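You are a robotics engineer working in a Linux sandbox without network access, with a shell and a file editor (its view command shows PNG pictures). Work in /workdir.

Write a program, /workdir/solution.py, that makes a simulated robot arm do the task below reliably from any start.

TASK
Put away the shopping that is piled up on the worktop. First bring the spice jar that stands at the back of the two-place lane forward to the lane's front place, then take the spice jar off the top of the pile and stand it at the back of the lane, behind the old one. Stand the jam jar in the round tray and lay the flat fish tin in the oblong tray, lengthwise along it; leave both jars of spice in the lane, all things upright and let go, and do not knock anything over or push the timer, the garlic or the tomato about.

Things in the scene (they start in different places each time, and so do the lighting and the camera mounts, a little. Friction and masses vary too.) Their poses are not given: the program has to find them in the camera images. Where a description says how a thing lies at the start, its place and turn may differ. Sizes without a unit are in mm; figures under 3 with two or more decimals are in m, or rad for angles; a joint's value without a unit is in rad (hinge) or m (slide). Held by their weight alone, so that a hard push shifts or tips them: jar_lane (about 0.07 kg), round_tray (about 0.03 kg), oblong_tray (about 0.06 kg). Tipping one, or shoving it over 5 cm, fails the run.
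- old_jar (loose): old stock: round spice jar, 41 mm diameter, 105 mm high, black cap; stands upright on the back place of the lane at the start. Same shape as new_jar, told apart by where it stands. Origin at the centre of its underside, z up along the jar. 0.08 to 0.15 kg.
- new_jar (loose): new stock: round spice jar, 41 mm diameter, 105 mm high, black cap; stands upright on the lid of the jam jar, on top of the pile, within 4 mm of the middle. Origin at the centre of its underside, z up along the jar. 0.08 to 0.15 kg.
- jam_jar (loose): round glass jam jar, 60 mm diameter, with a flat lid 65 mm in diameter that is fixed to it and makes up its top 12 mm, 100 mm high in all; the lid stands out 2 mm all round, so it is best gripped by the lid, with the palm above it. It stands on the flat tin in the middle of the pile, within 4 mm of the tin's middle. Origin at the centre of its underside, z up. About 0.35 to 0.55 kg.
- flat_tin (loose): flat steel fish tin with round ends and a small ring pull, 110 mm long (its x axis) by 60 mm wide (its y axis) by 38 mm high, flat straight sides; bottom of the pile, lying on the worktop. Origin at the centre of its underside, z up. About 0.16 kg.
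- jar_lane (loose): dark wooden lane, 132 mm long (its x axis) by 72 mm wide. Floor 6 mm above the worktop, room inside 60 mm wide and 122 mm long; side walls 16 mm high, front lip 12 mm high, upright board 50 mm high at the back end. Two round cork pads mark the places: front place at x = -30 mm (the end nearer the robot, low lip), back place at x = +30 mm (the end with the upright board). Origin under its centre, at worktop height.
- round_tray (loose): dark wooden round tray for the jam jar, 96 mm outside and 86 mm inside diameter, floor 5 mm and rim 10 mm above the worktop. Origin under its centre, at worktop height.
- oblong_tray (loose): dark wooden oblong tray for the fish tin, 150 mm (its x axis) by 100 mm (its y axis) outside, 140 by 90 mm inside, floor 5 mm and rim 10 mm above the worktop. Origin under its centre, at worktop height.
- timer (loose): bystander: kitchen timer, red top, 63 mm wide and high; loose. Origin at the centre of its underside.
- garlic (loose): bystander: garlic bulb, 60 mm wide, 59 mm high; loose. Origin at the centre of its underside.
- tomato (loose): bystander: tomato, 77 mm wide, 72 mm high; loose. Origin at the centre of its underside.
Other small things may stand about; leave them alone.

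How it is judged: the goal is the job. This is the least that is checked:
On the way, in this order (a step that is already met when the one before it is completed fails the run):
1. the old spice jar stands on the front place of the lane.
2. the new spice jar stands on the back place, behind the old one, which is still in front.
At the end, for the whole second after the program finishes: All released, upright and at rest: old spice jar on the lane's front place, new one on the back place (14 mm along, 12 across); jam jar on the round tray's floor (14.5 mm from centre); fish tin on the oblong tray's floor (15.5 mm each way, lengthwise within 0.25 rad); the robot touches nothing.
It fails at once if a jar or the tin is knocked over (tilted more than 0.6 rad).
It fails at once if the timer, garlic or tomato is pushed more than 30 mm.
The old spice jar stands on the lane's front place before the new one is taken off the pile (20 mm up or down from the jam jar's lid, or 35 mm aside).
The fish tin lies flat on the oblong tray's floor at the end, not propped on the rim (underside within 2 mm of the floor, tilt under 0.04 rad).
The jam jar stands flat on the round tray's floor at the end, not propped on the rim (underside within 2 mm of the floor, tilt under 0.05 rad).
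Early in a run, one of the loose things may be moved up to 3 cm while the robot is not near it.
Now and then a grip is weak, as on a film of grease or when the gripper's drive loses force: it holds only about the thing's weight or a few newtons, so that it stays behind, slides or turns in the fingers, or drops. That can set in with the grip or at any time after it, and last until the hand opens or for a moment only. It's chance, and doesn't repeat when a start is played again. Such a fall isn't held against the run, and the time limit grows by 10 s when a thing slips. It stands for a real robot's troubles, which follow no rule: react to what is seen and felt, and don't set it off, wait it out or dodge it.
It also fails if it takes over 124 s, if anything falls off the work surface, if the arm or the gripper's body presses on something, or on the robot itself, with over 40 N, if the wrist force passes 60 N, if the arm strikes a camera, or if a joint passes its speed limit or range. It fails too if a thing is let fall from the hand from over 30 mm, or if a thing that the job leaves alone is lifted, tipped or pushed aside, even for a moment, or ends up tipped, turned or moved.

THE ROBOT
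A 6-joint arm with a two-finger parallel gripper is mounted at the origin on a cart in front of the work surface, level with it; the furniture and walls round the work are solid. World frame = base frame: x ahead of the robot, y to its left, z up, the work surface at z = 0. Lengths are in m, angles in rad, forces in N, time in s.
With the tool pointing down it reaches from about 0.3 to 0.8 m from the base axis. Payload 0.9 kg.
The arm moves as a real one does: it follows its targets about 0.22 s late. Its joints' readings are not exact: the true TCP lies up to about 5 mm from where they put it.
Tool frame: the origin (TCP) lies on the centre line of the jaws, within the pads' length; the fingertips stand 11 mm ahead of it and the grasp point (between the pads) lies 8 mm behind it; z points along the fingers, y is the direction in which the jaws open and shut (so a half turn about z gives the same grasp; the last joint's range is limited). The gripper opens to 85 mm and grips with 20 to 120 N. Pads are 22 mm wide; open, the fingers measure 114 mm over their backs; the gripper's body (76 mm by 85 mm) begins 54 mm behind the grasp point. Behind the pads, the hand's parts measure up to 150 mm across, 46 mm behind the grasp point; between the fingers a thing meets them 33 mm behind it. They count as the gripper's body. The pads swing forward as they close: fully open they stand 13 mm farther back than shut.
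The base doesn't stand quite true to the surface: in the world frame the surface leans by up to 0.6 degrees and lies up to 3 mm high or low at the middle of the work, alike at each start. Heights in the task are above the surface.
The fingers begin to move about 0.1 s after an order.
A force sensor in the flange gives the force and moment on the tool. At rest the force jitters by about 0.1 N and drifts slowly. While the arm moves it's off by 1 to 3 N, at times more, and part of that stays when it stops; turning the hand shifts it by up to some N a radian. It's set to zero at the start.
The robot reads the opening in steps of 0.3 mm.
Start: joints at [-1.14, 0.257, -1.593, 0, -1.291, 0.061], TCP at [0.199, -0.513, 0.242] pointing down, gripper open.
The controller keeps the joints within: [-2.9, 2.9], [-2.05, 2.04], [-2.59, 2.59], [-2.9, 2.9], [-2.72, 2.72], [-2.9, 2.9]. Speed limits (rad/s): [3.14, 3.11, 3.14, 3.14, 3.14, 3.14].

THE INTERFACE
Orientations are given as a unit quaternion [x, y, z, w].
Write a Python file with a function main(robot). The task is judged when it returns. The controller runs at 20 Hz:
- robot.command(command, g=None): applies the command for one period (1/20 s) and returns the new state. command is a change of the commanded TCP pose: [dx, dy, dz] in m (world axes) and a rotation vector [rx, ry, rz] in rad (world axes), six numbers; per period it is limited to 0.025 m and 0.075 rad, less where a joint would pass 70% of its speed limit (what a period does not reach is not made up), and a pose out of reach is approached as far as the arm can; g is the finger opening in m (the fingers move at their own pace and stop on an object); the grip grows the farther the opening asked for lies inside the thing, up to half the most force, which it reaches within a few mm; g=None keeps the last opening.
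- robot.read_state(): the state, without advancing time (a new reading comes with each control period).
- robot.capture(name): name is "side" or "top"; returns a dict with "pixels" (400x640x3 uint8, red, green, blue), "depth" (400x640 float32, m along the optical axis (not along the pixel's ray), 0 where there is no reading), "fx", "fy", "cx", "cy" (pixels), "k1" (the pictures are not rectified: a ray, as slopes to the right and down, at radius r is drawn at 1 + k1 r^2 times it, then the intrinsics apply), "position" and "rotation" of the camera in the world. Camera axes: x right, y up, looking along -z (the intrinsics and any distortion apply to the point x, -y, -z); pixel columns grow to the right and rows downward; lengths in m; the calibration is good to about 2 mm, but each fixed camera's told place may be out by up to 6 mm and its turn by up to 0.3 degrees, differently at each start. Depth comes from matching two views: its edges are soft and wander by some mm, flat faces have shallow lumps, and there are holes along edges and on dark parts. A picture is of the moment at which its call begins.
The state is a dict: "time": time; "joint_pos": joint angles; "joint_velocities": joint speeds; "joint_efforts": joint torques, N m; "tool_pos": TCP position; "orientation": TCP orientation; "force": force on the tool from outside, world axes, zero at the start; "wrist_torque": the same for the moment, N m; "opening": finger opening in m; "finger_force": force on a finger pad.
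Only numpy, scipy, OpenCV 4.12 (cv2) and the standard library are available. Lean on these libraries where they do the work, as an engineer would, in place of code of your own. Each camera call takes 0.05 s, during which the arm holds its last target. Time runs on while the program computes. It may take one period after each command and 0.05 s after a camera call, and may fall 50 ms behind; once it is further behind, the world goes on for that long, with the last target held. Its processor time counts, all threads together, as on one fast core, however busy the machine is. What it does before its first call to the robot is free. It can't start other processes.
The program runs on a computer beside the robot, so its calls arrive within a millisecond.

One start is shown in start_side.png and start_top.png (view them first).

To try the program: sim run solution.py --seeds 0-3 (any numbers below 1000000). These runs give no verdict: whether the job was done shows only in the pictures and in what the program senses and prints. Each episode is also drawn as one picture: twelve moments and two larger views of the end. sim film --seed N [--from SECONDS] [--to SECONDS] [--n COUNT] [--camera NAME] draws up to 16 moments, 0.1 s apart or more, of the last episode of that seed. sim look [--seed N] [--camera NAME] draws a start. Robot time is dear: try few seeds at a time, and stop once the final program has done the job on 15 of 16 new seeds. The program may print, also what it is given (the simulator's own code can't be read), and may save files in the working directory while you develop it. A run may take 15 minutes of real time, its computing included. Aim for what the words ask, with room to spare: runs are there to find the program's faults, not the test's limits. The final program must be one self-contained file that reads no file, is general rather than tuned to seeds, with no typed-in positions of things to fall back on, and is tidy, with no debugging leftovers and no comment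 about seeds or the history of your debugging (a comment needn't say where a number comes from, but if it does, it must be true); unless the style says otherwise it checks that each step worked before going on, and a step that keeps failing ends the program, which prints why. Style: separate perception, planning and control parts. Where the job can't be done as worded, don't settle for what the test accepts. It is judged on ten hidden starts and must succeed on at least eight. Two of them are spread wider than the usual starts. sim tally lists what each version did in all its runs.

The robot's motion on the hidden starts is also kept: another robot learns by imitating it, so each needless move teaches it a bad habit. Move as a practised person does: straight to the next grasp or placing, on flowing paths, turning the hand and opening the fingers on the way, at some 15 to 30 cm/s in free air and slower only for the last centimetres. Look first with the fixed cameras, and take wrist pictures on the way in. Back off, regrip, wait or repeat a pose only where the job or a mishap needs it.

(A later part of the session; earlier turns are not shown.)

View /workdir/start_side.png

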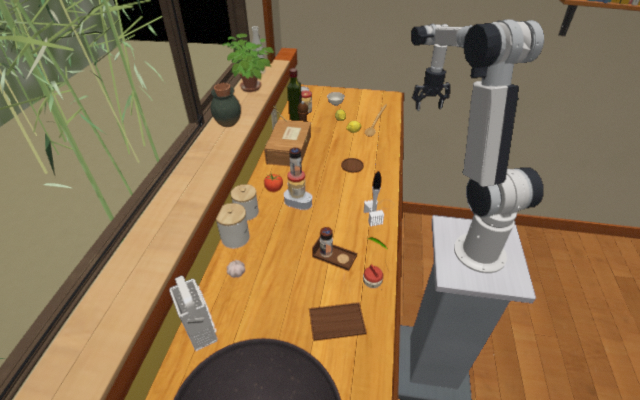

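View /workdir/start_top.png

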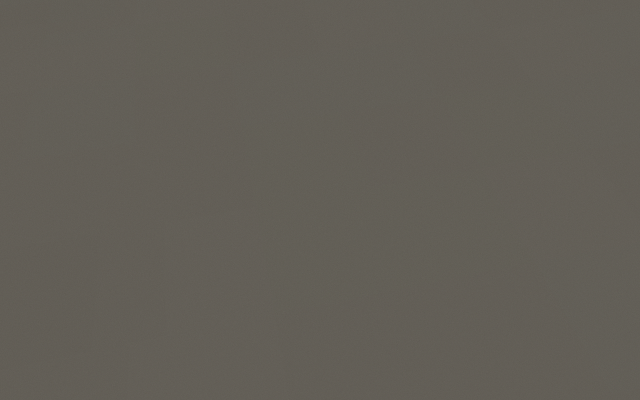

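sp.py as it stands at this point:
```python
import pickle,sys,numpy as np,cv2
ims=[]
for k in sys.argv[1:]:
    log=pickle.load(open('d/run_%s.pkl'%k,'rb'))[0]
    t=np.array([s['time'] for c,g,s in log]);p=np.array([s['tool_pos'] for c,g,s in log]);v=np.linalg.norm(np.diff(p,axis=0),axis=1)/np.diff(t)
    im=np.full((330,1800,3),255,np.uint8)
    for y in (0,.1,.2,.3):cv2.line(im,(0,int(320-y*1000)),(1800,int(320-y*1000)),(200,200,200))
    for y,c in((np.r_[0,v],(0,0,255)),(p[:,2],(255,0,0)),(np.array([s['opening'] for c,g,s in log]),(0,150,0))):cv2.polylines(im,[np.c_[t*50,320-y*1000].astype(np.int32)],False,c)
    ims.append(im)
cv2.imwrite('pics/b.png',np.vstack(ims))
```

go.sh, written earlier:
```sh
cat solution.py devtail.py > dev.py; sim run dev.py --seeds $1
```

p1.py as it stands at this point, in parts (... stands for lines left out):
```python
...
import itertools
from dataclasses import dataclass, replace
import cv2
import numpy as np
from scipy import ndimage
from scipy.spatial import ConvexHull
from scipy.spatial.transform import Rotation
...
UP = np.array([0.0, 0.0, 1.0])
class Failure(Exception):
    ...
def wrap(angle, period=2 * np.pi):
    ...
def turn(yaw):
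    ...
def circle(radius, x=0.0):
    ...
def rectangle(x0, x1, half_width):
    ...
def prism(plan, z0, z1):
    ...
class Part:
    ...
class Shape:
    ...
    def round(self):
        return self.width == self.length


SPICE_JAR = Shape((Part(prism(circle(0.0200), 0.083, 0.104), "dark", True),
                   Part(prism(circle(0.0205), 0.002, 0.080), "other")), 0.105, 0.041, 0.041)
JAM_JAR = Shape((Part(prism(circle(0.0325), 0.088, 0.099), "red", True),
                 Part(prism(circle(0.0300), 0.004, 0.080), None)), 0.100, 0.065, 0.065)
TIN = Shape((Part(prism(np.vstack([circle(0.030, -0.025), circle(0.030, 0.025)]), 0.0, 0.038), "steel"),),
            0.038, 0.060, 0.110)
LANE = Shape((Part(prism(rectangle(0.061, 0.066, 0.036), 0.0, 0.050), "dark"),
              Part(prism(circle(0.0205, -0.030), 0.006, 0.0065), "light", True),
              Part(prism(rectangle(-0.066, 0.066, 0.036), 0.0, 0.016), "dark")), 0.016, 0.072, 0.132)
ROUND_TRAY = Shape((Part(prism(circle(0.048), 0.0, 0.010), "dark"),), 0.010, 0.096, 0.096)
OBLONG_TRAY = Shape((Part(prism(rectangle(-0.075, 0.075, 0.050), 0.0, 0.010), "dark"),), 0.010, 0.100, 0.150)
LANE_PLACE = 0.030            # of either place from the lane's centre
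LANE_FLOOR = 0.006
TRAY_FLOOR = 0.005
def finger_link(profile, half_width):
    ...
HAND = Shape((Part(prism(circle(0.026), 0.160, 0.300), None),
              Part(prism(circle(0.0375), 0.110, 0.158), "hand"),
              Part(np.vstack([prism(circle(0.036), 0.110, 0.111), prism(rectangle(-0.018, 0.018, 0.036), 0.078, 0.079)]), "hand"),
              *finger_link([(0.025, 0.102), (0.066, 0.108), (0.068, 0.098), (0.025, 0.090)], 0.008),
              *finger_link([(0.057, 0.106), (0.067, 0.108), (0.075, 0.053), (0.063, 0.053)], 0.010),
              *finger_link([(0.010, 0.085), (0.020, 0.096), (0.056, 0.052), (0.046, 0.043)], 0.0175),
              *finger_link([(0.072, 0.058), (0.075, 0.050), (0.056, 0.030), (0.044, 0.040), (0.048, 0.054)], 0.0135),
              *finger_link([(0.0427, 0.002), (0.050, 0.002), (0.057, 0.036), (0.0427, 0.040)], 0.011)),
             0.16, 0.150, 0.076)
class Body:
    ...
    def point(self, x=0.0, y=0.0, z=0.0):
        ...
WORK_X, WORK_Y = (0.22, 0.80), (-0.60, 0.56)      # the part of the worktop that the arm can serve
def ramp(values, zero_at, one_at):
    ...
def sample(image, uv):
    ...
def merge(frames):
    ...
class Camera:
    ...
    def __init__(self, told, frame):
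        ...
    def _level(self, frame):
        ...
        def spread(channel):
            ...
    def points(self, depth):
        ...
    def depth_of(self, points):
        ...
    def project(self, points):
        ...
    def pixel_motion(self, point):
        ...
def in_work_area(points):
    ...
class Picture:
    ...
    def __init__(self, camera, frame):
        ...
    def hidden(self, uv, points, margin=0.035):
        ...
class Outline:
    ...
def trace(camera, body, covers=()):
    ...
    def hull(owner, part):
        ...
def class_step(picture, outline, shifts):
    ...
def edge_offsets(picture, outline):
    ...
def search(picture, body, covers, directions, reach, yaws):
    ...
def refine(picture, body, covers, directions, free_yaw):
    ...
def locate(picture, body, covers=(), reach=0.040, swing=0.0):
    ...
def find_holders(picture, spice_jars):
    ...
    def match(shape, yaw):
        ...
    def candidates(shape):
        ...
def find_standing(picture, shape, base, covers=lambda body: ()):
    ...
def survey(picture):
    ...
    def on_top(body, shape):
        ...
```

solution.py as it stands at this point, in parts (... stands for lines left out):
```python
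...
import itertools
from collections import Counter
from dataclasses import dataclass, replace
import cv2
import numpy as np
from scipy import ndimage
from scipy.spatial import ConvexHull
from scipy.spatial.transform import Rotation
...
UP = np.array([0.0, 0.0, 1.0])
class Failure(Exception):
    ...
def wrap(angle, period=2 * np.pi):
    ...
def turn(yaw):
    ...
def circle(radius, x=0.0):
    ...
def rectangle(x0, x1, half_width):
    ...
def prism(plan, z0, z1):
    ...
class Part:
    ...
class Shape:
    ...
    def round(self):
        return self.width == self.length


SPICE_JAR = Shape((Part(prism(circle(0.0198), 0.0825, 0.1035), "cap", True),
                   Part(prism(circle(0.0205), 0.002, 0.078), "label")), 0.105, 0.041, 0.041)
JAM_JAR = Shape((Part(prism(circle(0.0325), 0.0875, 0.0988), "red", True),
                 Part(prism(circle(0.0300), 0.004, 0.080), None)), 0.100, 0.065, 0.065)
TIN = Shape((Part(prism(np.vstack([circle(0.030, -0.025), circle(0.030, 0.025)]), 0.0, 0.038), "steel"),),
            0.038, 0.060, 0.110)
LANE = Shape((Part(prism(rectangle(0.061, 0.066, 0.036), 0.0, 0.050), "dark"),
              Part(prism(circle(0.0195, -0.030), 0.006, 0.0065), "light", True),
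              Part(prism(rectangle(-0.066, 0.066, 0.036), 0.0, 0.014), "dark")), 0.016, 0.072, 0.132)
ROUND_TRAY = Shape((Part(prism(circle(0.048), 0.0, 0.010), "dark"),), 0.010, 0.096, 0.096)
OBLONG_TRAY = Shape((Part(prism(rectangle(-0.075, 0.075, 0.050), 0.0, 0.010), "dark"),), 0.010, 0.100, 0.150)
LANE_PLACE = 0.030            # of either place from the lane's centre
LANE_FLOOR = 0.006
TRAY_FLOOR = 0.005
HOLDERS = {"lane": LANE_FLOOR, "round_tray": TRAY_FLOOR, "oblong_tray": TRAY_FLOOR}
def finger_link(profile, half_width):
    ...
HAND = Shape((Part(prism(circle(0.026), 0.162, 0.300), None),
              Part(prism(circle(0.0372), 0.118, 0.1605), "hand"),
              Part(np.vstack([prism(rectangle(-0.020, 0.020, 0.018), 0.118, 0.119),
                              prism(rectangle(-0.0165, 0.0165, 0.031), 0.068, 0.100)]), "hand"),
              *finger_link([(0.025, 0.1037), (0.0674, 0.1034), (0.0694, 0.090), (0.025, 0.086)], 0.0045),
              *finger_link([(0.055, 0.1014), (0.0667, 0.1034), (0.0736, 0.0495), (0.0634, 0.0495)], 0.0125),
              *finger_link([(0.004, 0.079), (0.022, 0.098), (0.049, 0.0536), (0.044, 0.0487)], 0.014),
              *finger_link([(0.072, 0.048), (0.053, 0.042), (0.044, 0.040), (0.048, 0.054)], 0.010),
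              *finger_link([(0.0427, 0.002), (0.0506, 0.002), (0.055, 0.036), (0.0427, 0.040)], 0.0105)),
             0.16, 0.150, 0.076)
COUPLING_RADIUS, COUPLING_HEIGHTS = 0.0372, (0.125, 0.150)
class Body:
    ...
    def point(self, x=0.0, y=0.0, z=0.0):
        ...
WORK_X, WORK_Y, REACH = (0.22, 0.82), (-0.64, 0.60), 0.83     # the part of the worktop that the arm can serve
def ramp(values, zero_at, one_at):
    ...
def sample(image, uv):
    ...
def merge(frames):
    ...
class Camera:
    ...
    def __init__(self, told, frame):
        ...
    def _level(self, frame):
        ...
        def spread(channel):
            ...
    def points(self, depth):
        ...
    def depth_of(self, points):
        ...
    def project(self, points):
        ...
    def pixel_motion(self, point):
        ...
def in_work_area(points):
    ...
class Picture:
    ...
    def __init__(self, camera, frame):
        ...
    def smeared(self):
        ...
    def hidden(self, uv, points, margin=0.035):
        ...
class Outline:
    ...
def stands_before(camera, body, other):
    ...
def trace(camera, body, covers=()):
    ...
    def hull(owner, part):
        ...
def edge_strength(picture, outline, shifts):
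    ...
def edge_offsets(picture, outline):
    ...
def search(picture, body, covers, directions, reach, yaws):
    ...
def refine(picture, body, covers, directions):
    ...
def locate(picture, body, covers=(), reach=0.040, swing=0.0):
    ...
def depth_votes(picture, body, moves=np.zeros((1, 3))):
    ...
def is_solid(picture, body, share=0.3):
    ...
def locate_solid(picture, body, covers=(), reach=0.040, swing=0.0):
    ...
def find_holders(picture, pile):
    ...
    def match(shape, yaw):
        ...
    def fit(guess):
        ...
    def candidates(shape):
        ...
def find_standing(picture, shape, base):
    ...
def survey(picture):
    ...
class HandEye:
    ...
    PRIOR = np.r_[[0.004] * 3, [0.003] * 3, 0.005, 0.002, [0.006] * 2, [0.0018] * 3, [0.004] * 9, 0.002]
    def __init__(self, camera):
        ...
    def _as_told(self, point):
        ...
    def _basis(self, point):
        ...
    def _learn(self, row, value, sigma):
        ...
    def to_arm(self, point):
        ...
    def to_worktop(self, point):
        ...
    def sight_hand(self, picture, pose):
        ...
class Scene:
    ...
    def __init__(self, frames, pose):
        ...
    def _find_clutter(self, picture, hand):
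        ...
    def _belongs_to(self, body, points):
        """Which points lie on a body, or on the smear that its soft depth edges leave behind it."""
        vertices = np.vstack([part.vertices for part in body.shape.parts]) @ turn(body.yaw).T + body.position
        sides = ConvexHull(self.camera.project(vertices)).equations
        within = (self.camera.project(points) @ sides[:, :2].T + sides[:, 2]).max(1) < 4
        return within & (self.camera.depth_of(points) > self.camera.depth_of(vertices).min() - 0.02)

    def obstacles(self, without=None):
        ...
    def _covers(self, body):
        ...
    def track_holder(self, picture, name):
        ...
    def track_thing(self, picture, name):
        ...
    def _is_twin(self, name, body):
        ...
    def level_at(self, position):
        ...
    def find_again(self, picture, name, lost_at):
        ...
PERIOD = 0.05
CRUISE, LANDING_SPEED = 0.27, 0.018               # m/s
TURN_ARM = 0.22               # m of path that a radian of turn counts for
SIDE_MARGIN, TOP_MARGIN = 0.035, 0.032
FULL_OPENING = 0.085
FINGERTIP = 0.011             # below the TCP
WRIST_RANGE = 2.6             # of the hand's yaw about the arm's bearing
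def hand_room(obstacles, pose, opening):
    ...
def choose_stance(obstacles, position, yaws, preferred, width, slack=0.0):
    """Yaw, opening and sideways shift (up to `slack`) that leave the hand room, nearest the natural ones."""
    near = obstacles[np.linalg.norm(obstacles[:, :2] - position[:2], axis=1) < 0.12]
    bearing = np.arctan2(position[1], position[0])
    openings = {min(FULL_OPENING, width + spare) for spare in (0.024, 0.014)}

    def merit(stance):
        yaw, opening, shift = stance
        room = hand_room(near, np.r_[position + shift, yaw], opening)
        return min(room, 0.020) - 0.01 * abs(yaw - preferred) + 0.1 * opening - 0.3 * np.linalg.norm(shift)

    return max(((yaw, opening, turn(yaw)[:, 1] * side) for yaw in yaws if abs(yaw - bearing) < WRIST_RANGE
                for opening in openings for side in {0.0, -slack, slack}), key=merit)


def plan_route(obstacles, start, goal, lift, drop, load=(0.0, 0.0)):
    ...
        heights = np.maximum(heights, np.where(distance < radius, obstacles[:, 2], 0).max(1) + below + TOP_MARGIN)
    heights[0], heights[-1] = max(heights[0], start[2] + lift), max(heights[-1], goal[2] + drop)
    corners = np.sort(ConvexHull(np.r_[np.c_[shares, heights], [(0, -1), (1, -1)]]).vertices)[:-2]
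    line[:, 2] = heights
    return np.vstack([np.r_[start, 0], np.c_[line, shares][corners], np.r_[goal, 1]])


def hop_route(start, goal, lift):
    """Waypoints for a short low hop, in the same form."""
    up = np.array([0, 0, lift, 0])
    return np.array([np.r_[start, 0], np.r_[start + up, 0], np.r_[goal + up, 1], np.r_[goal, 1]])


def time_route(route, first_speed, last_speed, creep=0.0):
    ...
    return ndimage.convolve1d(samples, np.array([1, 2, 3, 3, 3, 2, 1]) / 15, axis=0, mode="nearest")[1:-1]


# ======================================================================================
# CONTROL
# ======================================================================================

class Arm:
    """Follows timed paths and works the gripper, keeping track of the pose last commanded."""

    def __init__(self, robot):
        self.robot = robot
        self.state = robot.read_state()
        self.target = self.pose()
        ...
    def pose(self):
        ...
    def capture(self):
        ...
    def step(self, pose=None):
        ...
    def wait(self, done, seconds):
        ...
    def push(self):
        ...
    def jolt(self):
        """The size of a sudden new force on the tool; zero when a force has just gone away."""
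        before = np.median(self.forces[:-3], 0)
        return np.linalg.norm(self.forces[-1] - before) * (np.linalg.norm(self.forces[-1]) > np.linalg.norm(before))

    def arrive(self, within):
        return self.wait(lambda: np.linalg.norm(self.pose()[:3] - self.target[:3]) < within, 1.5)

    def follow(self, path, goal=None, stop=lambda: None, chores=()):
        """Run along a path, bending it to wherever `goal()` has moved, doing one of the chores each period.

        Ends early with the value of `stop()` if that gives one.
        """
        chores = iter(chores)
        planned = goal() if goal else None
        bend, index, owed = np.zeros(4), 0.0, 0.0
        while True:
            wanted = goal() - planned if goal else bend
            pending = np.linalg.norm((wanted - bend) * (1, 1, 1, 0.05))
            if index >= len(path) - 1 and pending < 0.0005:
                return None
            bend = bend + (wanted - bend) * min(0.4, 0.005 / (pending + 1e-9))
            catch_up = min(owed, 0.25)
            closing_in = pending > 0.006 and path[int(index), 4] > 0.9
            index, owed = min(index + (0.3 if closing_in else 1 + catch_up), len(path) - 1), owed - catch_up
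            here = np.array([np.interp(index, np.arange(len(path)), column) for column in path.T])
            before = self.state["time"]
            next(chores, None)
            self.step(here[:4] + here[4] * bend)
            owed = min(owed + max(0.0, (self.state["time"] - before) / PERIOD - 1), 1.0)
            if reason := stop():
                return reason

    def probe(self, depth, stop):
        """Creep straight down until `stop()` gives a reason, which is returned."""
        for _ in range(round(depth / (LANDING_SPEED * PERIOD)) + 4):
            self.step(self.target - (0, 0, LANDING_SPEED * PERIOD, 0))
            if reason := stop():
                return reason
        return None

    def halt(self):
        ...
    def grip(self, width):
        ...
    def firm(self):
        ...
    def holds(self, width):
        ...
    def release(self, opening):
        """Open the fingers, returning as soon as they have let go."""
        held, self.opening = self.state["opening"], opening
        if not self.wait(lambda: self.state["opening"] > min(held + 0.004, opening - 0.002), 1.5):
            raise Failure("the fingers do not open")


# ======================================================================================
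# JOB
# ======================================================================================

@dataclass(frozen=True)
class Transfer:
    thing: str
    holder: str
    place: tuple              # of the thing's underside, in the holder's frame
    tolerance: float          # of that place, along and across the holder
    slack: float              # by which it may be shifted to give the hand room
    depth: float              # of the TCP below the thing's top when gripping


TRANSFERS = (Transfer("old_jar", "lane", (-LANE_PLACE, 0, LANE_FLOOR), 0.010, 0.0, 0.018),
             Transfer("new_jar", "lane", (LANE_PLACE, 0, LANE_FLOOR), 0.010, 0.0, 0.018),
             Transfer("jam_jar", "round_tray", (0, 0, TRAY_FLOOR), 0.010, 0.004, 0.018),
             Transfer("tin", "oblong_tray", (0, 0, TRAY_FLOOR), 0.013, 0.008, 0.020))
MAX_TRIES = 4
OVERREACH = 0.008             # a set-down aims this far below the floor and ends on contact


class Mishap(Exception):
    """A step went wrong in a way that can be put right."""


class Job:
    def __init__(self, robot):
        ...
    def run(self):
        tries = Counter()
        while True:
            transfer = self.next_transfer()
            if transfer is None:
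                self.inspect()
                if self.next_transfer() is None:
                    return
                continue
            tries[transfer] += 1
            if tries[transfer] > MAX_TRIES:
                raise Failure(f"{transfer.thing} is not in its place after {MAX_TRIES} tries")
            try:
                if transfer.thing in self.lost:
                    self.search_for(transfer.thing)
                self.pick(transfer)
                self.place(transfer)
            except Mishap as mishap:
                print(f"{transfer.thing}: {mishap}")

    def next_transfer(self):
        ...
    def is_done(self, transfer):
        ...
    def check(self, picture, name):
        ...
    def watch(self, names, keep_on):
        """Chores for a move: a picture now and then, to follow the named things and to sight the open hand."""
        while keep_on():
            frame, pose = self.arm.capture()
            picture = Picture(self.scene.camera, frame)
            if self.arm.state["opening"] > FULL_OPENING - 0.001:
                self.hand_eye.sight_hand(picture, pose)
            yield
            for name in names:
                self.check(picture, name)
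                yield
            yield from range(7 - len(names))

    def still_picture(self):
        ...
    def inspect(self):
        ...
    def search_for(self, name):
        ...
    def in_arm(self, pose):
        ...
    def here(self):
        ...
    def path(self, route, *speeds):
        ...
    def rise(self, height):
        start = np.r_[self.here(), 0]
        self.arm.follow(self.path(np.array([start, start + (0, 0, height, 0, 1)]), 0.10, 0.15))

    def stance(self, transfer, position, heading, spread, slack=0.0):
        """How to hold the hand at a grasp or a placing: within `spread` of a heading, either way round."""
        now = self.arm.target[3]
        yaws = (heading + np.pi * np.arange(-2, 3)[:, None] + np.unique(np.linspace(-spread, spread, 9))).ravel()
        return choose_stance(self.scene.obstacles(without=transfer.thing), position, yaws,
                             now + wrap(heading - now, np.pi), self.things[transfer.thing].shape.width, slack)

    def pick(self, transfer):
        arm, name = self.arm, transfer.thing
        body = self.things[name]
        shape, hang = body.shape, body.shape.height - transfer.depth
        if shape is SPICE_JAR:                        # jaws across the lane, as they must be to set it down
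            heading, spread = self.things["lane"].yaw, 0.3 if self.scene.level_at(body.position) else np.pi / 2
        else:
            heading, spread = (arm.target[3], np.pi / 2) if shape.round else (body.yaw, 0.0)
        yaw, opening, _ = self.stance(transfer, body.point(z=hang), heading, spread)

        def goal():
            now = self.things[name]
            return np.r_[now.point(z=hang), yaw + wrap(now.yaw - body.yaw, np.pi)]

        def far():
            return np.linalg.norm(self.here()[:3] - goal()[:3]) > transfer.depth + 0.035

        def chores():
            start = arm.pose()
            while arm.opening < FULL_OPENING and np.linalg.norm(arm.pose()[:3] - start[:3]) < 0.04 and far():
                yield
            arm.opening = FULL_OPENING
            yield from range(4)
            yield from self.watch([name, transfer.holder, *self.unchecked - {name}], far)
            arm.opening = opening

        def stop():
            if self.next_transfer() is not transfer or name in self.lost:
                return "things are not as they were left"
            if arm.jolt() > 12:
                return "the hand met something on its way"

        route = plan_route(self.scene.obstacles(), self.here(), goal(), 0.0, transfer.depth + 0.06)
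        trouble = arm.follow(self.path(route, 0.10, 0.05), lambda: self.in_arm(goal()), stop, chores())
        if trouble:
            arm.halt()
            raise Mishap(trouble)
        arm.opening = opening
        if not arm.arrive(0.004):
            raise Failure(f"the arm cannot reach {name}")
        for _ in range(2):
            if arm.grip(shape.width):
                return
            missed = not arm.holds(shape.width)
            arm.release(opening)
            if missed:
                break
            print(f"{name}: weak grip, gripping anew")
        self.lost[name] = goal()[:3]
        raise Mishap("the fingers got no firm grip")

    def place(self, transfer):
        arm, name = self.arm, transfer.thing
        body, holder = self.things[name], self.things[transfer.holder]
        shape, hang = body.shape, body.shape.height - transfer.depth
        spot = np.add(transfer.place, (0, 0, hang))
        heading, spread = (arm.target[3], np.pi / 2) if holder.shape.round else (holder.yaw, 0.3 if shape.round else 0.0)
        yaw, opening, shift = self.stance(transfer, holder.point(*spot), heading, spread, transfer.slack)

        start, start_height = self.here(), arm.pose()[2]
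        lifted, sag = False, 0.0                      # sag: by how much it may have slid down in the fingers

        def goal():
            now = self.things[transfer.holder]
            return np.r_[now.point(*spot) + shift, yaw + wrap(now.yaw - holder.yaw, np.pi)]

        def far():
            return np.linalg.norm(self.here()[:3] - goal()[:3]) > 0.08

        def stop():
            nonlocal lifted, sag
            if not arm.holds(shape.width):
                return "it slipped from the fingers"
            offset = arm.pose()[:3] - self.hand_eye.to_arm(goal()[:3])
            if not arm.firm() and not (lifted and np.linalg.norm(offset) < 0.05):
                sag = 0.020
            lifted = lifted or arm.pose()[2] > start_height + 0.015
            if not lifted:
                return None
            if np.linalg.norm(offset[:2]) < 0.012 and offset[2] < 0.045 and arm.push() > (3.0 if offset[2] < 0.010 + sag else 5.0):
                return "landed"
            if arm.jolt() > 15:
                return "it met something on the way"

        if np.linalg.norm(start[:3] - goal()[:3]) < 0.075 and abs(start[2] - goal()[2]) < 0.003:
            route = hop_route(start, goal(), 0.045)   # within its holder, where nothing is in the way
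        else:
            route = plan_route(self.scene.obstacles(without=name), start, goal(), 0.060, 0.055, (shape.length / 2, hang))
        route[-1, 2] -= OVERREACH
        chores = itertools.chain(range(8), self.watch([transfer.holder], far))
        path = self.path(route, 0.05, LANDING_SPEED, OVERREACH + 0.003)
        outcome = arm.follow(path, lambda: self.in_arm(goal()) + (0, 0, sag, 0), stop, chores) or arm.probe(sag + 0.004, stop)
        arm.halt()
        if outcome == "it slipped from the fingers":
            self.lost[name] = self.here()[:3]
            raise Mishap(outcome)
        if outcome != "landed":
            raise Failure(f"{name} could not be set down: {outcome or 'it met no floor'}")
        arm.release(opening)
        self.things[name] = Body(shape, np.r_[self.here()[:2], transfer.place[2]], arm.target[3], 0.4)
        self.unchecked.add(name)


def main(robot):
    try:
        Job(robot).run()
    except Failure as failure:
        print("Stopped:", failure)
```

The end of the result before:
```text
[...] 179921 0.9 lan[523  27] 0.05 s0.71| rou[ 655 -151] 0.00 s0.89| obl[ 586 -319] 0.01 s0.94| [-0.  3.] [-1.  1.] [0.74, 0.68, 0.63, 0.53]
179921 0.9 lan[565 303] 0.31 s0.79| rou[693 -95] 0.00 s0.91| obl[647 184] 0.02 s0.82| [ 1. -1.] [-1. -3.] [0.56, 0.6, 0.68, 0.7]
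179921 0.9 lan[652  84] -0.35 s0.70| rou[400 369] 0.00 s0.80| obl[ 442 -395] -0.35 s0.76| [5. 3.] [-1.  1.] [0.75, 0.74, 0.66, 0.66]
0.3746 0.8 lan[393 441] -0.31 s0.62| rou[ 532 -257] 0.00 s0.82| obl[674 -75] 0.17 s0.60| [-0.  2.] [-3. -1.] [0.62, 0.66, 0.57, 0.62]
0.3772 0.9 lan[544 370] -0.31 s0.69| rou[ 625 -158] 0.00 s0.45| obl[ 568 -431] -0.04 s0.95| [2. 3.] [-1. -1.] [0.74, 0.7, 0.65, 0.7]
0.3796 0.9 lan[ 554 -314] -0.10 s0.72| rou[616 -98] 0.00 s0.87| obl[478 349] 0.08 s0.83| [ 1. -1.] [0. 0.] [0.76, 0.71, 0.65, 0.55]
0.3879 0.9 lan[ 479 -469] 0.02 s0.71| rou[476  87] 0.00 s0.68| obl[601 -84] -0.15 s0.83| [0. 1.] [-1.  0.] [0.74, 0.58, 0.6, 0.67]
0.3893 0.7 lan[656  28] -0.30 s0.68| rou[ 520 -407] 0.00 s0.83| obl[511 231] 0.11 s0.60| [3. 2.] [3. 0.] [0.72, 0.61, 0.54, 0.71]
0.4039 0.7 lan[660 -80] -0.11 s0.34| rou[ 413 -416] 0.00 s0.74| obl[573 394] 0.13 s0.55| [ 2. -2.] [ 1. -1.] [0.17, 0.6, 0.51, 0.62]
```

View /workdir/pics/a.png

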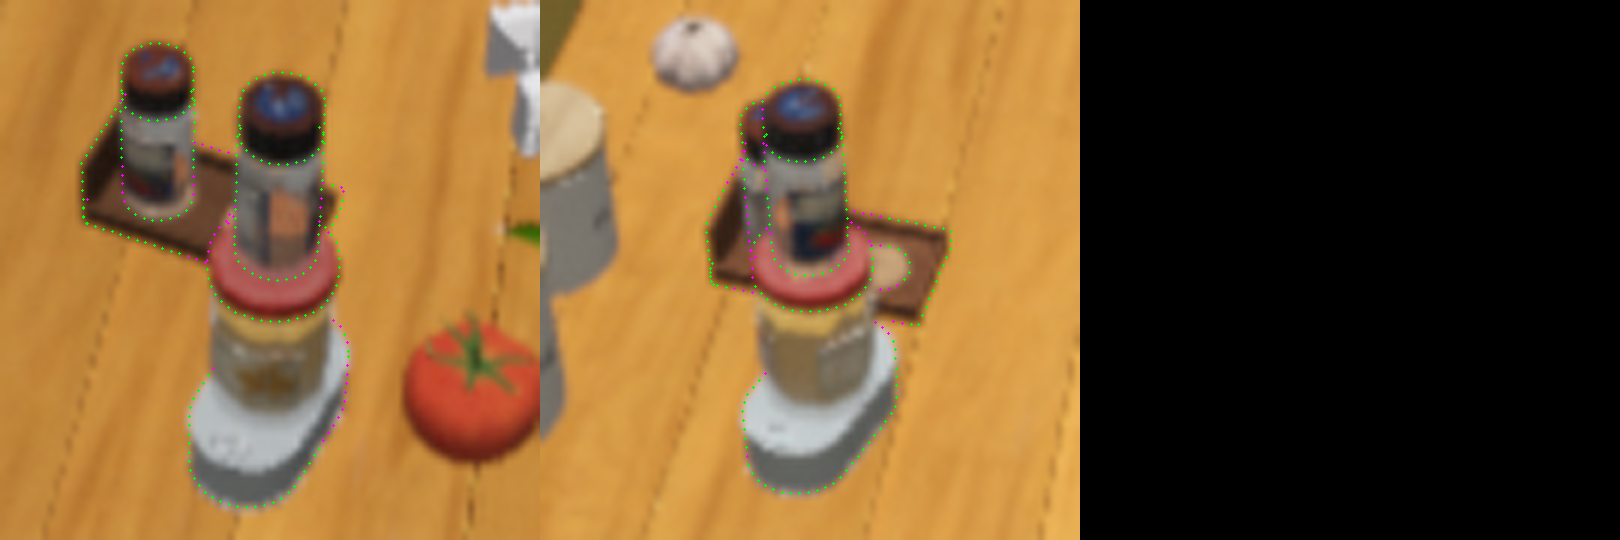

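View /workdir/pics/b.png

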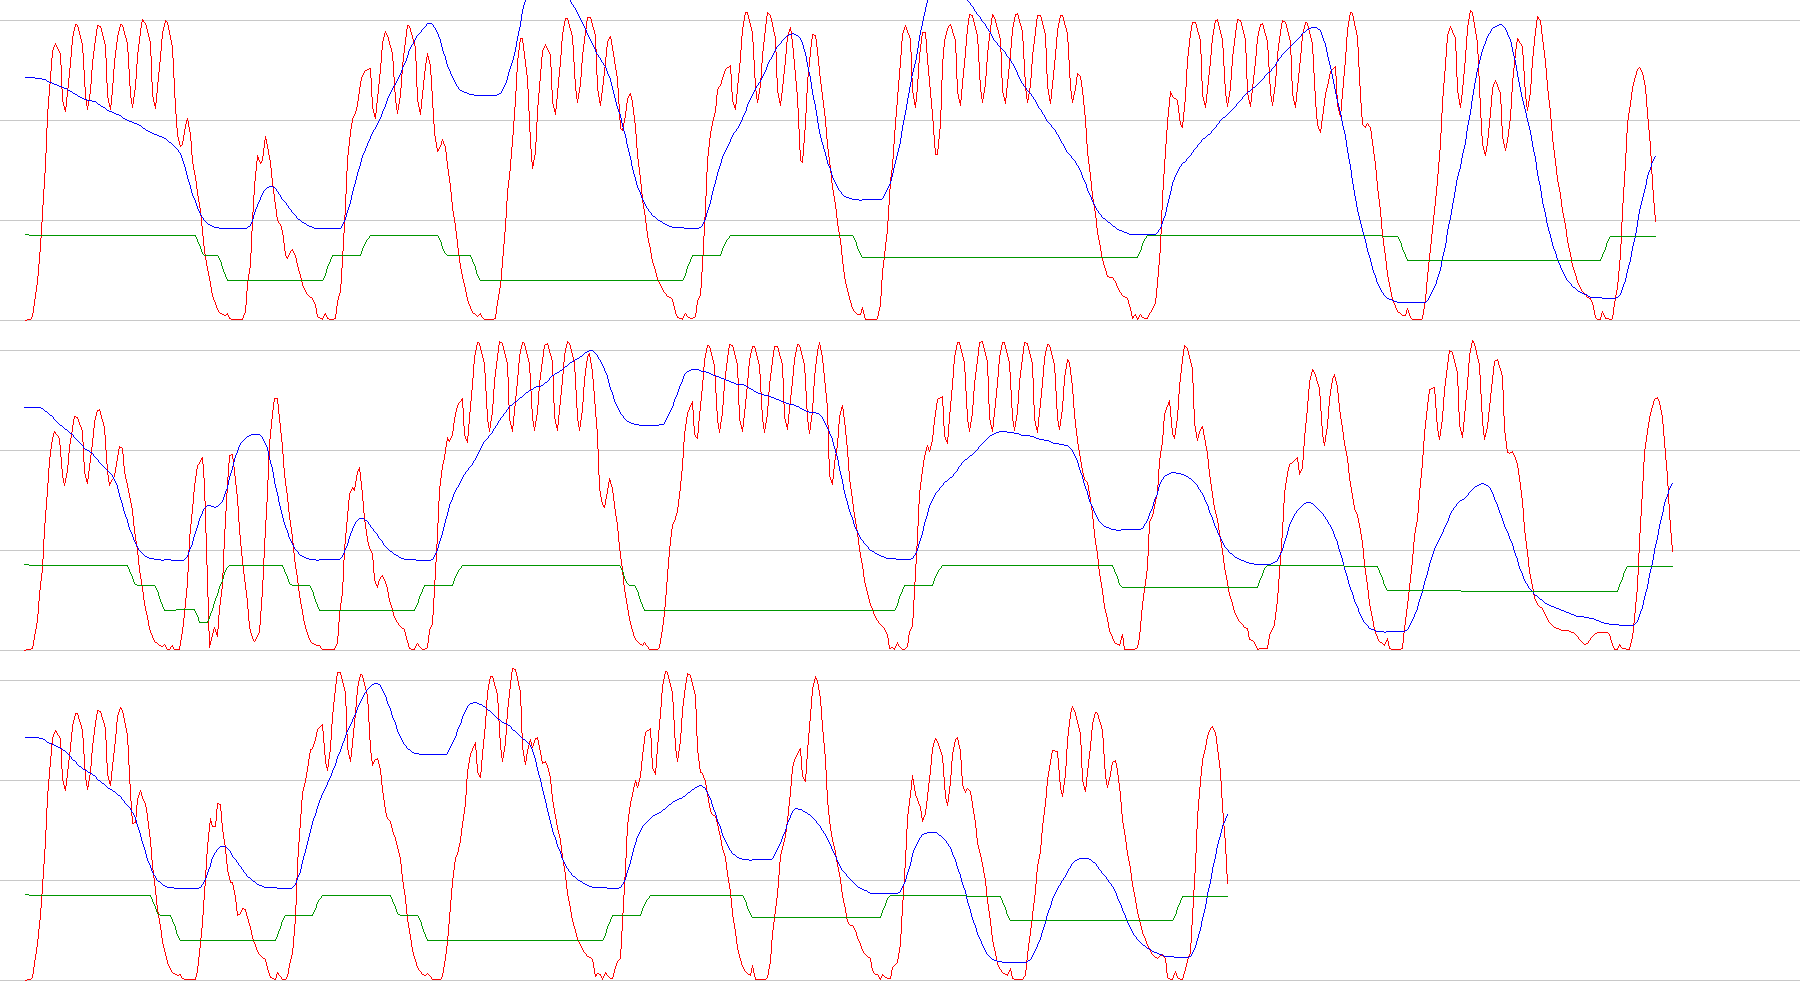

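```bash
cd /workdir; python3 - <<'E'
s=open('solution.py').read()
s=s.replace("0.036), 0.0, 0.014)","0.036), 0.0, 0.016)")
s=s.replace('''        return within & (self.camera.depth_of(points) > self.camera.depth_of(vertices).min() - 0.02)''','''        beside = np.linalg.norm(points[:, :2] - body.position[:2], axis=1) < body.shape.width / 2 + 0.015
        return beside | within & (self.camera.depth_of(points) > self.camera.depth_of(vertices).min() - 0.02)''')
s=s.replace("openings = {min(FULL_OPENING, width + spare) for spare in (0.024, 0.014)}","openings = {FULL_OPENING, width + 0.014}")
a=s.index("    def follow(");b=s.index("    def probe(")
s=s[:a]+'''    def follow(self, path, goal=None, stop=lambda: None, chores=()):
        """Run along a path, bending it to wherever `goal()` has moved; ends early with a reason from `stop()`.

        One of the chores is done each period. A chore that yields PICTURE_NEXT announces a picture, during
        which the target is held, so that target is set half a period ahead to keep the speed even.
        """
        chores = iter(chores)
        planned = goal() if goal else None
        bend, index = np.zeros(4), 0.0
        while True:
            skipped = 1.0 if next(chores, None) == PICTURE_NEXT else 0.0
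            wanted = goal() - planned if goal else bend
            pending = np.linalg.norm((wanted - bend) * (1, 1, 1, 0.05))
            if index >= len(path) - 1 and pending < 0.0005:
                return None
            bend = bend + (wanted - bend) * min(0.4, 0.005 / (pending + 1e-9))
            closing_in = pending > 0.006 and path[int(index), 4] > 0.95
            index += 0.4 if closing_in else 1.0
            here = np.array([np.interp(index + skipped / 2, np.arange(len(path)), column) for column in path.T])
            index = min(index + skipped, len(path) - 1)
            self.step(here[:4] + here[4] * bend)
            if reason := stop():
                return reason

'''+s[b:]
s=s.replace("class Arm:","PICTURE_NEXT = \"picture next\"\n\n\nclass Arm:").replace("==\n\nPICTURE_NEXT","==\n\nPICTURE_NEXT")
s=s.replace("        while keep_on():\n            frame","        while keep_on():\n            yield PICTURE_NEXT\n            frame").replace("yield from range(7 - len(names))","yield from range(8 - len(names))")
s=s.replace("            yield from range(4)\n            yield from self.watch([name","            yield from range(3)\n            yield from self.watch([name").replace("itertools.chain(range(8)","itertools.chain(range(7)")
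s=s.replace('''            while arm.opening < FULL_OPENING and np.linalg.norm(arm.pose()[:3] - start[:3]) < 0.04 and far():
                yield
            arm.opening = FULL_OPENING
            yield from range(3)
''','''            while np.linalg.norm(arm.pose()[:3] - start[:3]) < 0.045:
                yield
            arm.opening = FULL_OPENING
''')
a=s.index("        def stop():\n            if self.next_transfer()");b=s.index("    def place(")
s=s[:a]+'''        def stop():
            if arm.jolt() > 12:
                self.lost[name] = goal()[:3]
                return "the hand met something on its way"
            if self.next_transfer() is not transfer or name in self.lost:
                return "things are not as they were left"
            return None

        start = self.here()
        if np.linalg.norm((start - goal())[:2]) < 0.006 and start[2] < goal()[2] + 0.03:
            route = straight_route(start, goal())     # the fingers are round it already
        else:
            route = plan_route(self.scene.obstacles(), start, goal(), 0.0, transfer.depth + 0.055)
        trouble = arm.follow(self.path(route, 0.10, 0.05), lambda: self.in_arm(goal()), stop, chores())
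        if trouble:
            arm.halt()
            raise Mishap(trouble)
        if not arm.arrive(0.004 + 0.2 * max(0.0, arm.opening - shape.width - 0.025)):
            raise Failure(f"the arm cannot reach {name}")
        if not arm.grip(shape.width):
            if not arm.holds(shape.width):
                self.lost[name] = goal()[:3]
            arm.release(opening)
            raise Mishap("the fingers got no firm grip")
        return opening

    def put_back(self, pose, opening):
        """Undo a lift that has only just begun."""
        arm = self.arm
        arm.follow(self.path(straight_route(self.here(), pose), 0.04, 0.03), stop=lambda: arm.push() > 4)
        arm.wait(lambda: arm.push() > 4 or arm.pose()[2] < arm.target[2] + 0.002, 0.5)
        arm.halt()
        arm.release(opening)

'''+s[b:]
s=s.replace("                self.pick(transfer)\n                self.place(transfer)\n","                self.place(transfer, self.pick(transfer))\n")
s=s.replace("    def place(self, transfer):\n","    def place(self, transfer, grasp_opening):\n        \"\"\"Carry the held thing to its place, set it down by feel and let go.\"\"\"\n")
s=s.replace("    def pick(self, transfer):\n","    def pick(self, transfer):\n        \"\"\"Go to a thing and grip it. Returns the finger opening that there is room for beside it.\"\"\"\n")
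a=s.index("            if not arm.holds(shape.width):\n                return \"it slipped");b=s.index("        if np.linalg.norm(start[:3] - goal()[:3]) < 0.075")
s=s[:a]+'''            if not arm.holds(shape.width):
                return SLIPPED
            lifted = lifted or arm.pose()[2] > start_height + 0.010
            if not lifted:
                return None if arm.firm() else WEAK
            offset = arm.pose()[:3] - self.hand_eye.to_arm(goal()[:3])
            if not arm.firm() and np.linalg.norm(offset) > 0.05:
                sag = 0.018
            if np.linalg.norm(offset[:2]) < 0.012 and offset[2] < 0.040 and arm.push() > (3.0 if offset[2] < 0.010 + sag else 5.0):
                return LANDED
            return "it met something on the way" if arm.jolt() > 15 else None

'''+s[b:]
s=s.replace('''        outcome = arm.follow(path, lambda''','''        self.scene.in_hand = name
        outcome = arm.follow(path, lambda''').replace('''        if outcome == "it slipped from the fingers":''','''        self.scene.in_hand = None
        if outcome == WEAK:
            self.put_back(start, grasp_opening)
            raise Mishap(outcome)
        if outcome == SLIPPED:''').replace('outcome != "landed"','outcome != LANDED').replace("arm.target[3], 0.4)","arm.target[3], 0.5)")
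s=s.replace("MAX_TRIES = 4\n","MAX_TRIES = 5\nLANDED, SLIPPED, WEAK = \"landed\", \"it slipped from the fingers\", \"the grip went weak\"\n")
s=s.replace('''def hop_route(''','''def straight_route(start, goal):
    return np.array([np.r_[start, 0], np.r_[goal, 1]])


def hop_route(''')
s=s.replace('''        start = np.r_[self.here(), 0]
        self.arm.follow(self.path(np.array([start, start + (0, 0, height, 0, 1)]), 0.10, 0.15))''','''        self.arm.follow(self.path(straight_route(self.here(), self.here() + (0, 0, height, 0)), 0.10, 0.15))''')
open('solution.py','w').write(s)
E
rm -f d/run_0.3722.pkl d/run_0.3873.pkl; bash go.sh 16,21-25; python3 sp.py 0.3893 0.4039
```

View /workdir/pics/b.png

```text
seed 16: ran (29.97 s, 0.28 s of it while the program computed)
  peaks (forces smoothed over 0.04 s; joint_speed as a share of its limit): {'wrist_N': 21.4, 'joint_speed': 0.35}
  printed:
    4.38 grip True 39.1 61 F [ 1.7  2.  12.6] err [0.5, -0.2, 1.3]
    6.17 release at [630.8, -76.5, 94.3] Fz [-1.  -1.  -0.8  7.6 14.1]
    8.82 grip True 39.1 65 F [ 0.   1.2 19.5] err [0.5, -0.5, 1.2]
    11.38 release at [689.9, -81.9, 94.3] Fz [-1.4 -0.7 -0.9 13.9 13.3]
    12.32 MOVED round_tray None [-0.0, 30.0, 0.0] 0.65
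    13.62 grip True 62.7 66 F [ 1.4  1.5 22.6] err [0.8, -0.2, 1.6]
    18.02 release at [413.5, -386.0, 94.9] Fz [-3.1 -2.9 -2.7  7.1 14.5]
    21.98 grip True 59.1 64 F [-11.1   3.3  15.5] err [0.5, -0.2, 1.4]
    22.98 release at [638.3, 48.7, 19.4] Fz [0.5 0.3 0.8 0.7 1. ]
    tin: the grip went weak
    23.77 grip True 59.1 64 F [-6.9  3.4 14.8] err [0.3, -0.1, 1.1]
    27.38 release at [574.5, 385.9, 24.4] Fz [-1.2 -1.2 -1.1  5.1 15.6]
    28.57 MOVED tin seen [5.9, -2.2, 0.0] 0.49
    28.57 END old_jar [1.3, -0.6] s0.47 | new_jar [0.9, -3.8] s0.47 | jam_jar [-1.5, 0.7] s0.88 | tin [5.8, -11.2] s0.49 yaw -0.03
    scale -0.0023 z0 -1.4 bias 0.8
    LOW FORCE 15.53 22.98 16 11.8
    d/run_0.4039.pkl
seed 21: ran (30.77 s, 0.33 s of it while the program computed)
  peaks (forces smoothed over 0.04 s; joint_speed as a share of its limit): {'wrist_N': 23.42, 'joint_speed': 0.19}
  printed:
    4.67 grip True 39.1 64 F [-0.5  2.7 19.8] err [0.6, -0.2, 1.2]
    6.47 release at [628.2, 36.6, 94.2] Fz [-0.4 -1.3 -1.5 10.2 14.8]
    9.72 grip True 39.1 65 F [-0.8 -0.2 20.6] err [0.5, 0.0, 1.2]
    13.28 release at [684.8, 20.0, 94.5] Fz [-0.5 -0.5 -1.  13.6 13.8]
    16.52 grip True 62.7 65 F [-2.9 -0.6 24. ] err [0.7, 0.3, 1.6]
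    21.18 release at [520.1, -405.0, 87.4] Fz [-3.6 -3.1 -3.7  9.2 10.6]
    22.18 MOVED oblong_tray None [21.2, -1.3, 0.0] 0.8
    25.82 grip True 59.1 63 F [-12.7  -7.4  19.4] err [0.5, 0.2, 1.6]
    28.18 release at [532.9, 229.7, 24.5] Fz [-0.9 -1.1 -1.3 12.4 22.8]
    29.38 END old_jar [1.6, 0.9] s0.67 | new_jar [-1.0, -0.6] s0.74 | jam_jar [-1.1, 0.3] s0.90 | tin [0.2, 0.7] s0.80 yaw -0.01
    scale 0.0007 z0 -1.9 bias 1.6
    d/run_0.3893.pkl
seed 22: ran (31.69 s, 0.24 s of it while the program computed)
  peaks (forces smoothed over 0.04 s; joint_speed as a share of its limit): {'wrist_N': 24.75, 'joint_speed': 0.3}
  printed:
    5.29 grip True 39.1 62 F [ 0.8  0.7 15.3] err [0.4, 0.0, 1.2]
    7.14 release at [572.4, 254.4, 94.0] Fz [-0.4 -0.3 -1.1 14.5 15. ]
    10.89 grip True 39.1 64 F [ 1.6 -0.7 18.6] err [0.5, -0.4, 1.2]
    14.84 release at [631.4, 261.3, 95.0] Fz [-0.7 -0.7 -1.2  5.9 12.2]
    15.84 MOVED round_tray None [-10.6, 12.2, 0.0] 0.83
    18.49 grip True 62.7 64 F [-0.5 -0.3 24.3] err [0.7, -0.6, 1.6]
    22.64 release at [446.6, 380.3, 87.8] Fz [-5.  -4.5 -4.2 12.2 12.5]
    26.74 grip True 59.1 62 F [-9.6  4.3 23.9] err [0.7, -0.5, 1.6]
    29.09 release at [590.7, -103.8, 25.0] Fz [-1.2 -0.4 -0.4 20.4 21.7]
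    30.29 END old_jar [-0.3, 0.4] s0.72 | new_jar [2.2, 0.3] s0.62 | jam_jar [2.1, 1.3] s0.81 | tin [-0.1, 0.5] s0.84 yaw -0.00
    scale 0.0001 z0 -1.1 bias 1.1
    d/run_0.3760.pkl
seed 23: ran (28.34 s, 0.29 s of it while the program computed)
  peaks (forces smoothed over 0.04 s; joint_speed as a share of its limit): {'wrist_N': 23.78, 'joint_speed': 0.4}
  printed:
    4.09 grip True 39.4 61 F [-3.7  4.5 14.1] err [0.5, -0.2, 1.2]
    5.94 release at [569.2, -123.2, 93.9] Fz [-0.3 -0.9 -1.3 15.2 15.5]
    9.04 grip True 39.1 65 F [-2.6  3.5 18.6] err [0.6, -0.3, 1.2]
    12.34 release at [626.5, -139.2, 95.4] Fz [-0.8 -1.2 -1.2 14.6 16.5]
    15.34 grip True 62.7 64 F [-5.   3.4 24.4] err [0.9, -0.0, 1.7]
    18.74 release at [479.0, -239.6, 89.4] Fz [-4.6 -4.6 -4.8  8.4 17.1]
    19.74 MOVED oblong_tray None [-13.2, -9.5, 0.0] 0.68
    22.44 grip True 59.1 63 F [-19.9  -3.7  20.4] err [0.6, -0.1, 1.5]
    25.74 release at [433.5, 416.9, 23.6] Fz [-0.9 -1.2 -1.5  4.4 19.6]
    26.94 END old_jar [0.1, -0.2] s0.76 | new_jar [0.9, -0.5] s0.77 | jam_jar [-0.3, -0.9] s0.91 | tin [1.6, -7.9] s0.72 yaw 0.01
    scale -0.0028 z0 -1.6 bias 0.7
    d/run_0.3819.pkl
seed 24: ran (27.92 s, 0.38 s of it while the program computed)
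  peaks (forces smoothed over 0.04 s; joint_speed as a share of its limit): {'wrist_N': 29.87, 'joint_speed': 0.23}
  printed:
    3.58 grip True 39.1 62 F [-1.3  0.8 19.5] err [0.5, -0.5, 1.2]
    5.38 release at [431.7, -306.9, 94.3] Fz [-1.3 -1.3 -0.8 19.8 21.8]
    8.38 grip True 39.1 66 F [-1.5 -0.4 21.5] err [0.3, -0.4, 1.3]
    11.32 release at [491.9, -306.2, 94.8] Fz [-0.2 -0.2 -0.2 18.6 19.7]
    12.32 MOVED round_tray None [23.6, -0.8, 0.0] 0.6
    13.97 grip True 62.7 66 F [-1.  -2.4 21.6] err [0.7, -0.3, 1.7]
    18.02 release at [441.6, 422.6, 88.6] Fz [-4.7 -5.1 -4.7  5.9 11.7]
    22.38 grip True 59.1 63 F [-13.    3.5  18.2] err [0.7, -0.4, 1.7]
    25.32 release at [504.5, 66.2, 25.0] Fz [-1.1 -1.3 -1.4 28.4 29.6]
    26.52 END old_jar [-0.4, 0.7] s0.77 | new_jar [-0.5, 0.3] s0.69 | jam_jar [2.9, -3.0] s0.76 | tin [-1.7, 1.1] s0.81 yaw -0.02
    scale 0.0025 z0 -1.3 bias 1.1
    d/run_0.4021.pkl
seed 25: ran (30.24 s, 0.34 s of it while the program computed)
  peaks (forces smoothed over 0.04 s; joint_speed as a share of its limit): {'wrist_N': 22.27, 'joint_speed': 0.3}
  printed:
    4.99 grip True 39.1 62 F [-1.7 -0.4 18.7] err [0.6, -0.3, 1.3]
    6.79 release at [477.8, 223.4, 94.4] Fz [-0.9 -0.5 -0.3 15.4 21.5]
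    9.49 grip True 39.1 65 F [-1.1 -1.7 21.8] err [0.4, -0.0, 1.2]
    12.29 release at [537.5, 216.5, 94.8] Fz [-1.2 -0.7 -0.8 18.8 19.3]
    14.79 grip True 62.7 64 F [-1.5 -0.5 24.4] err [0.6, 0.2, 1.6]
    19.29 release at [545.4, -302.5, 87.3] Fz [-3.1 -2.7 -2.9 12.1 11.6]
    20.29 MOVED oblong_tray None [-14.4, 19.8, 0.0] 0.89
    23.89 grip True 59.1 62 F [-10.3  -7.   22.3] err [0.4, 0.1, 1.6]
    27.64 release at [628.5, 17.5, 24.4] Fz [-0.6 -1.  -1.2  5.3 18.7]
    28.84 END old_jar [-0.1, 0.8] s0.78 | new_jar [-0.1, 1.0] s0.75 | jam_jar [-0.2, -0.1] s0.80 | tin [0.2, 1.4] s0.83 yaw 0.01
    scale 0.0017 z0 -0.6 bias 1.0
    d/run_0.3719.pkl
seed 16 drawn, picture: /workdir/pics/film_42_16.png
seed 21 drawn, picture: /workdir/pics/film_42_21.png
seed 22 drawn, picture: /workdir/pics/film_42_22.png
seed 23 drawn, picture: /workdir/pics/film_42_23.png
seed 24 drawn, picture: /workdir/pics/film_42_24.png
seed 25 drawn, picture: /workdir/pics/film_42_25.png
6 run
```

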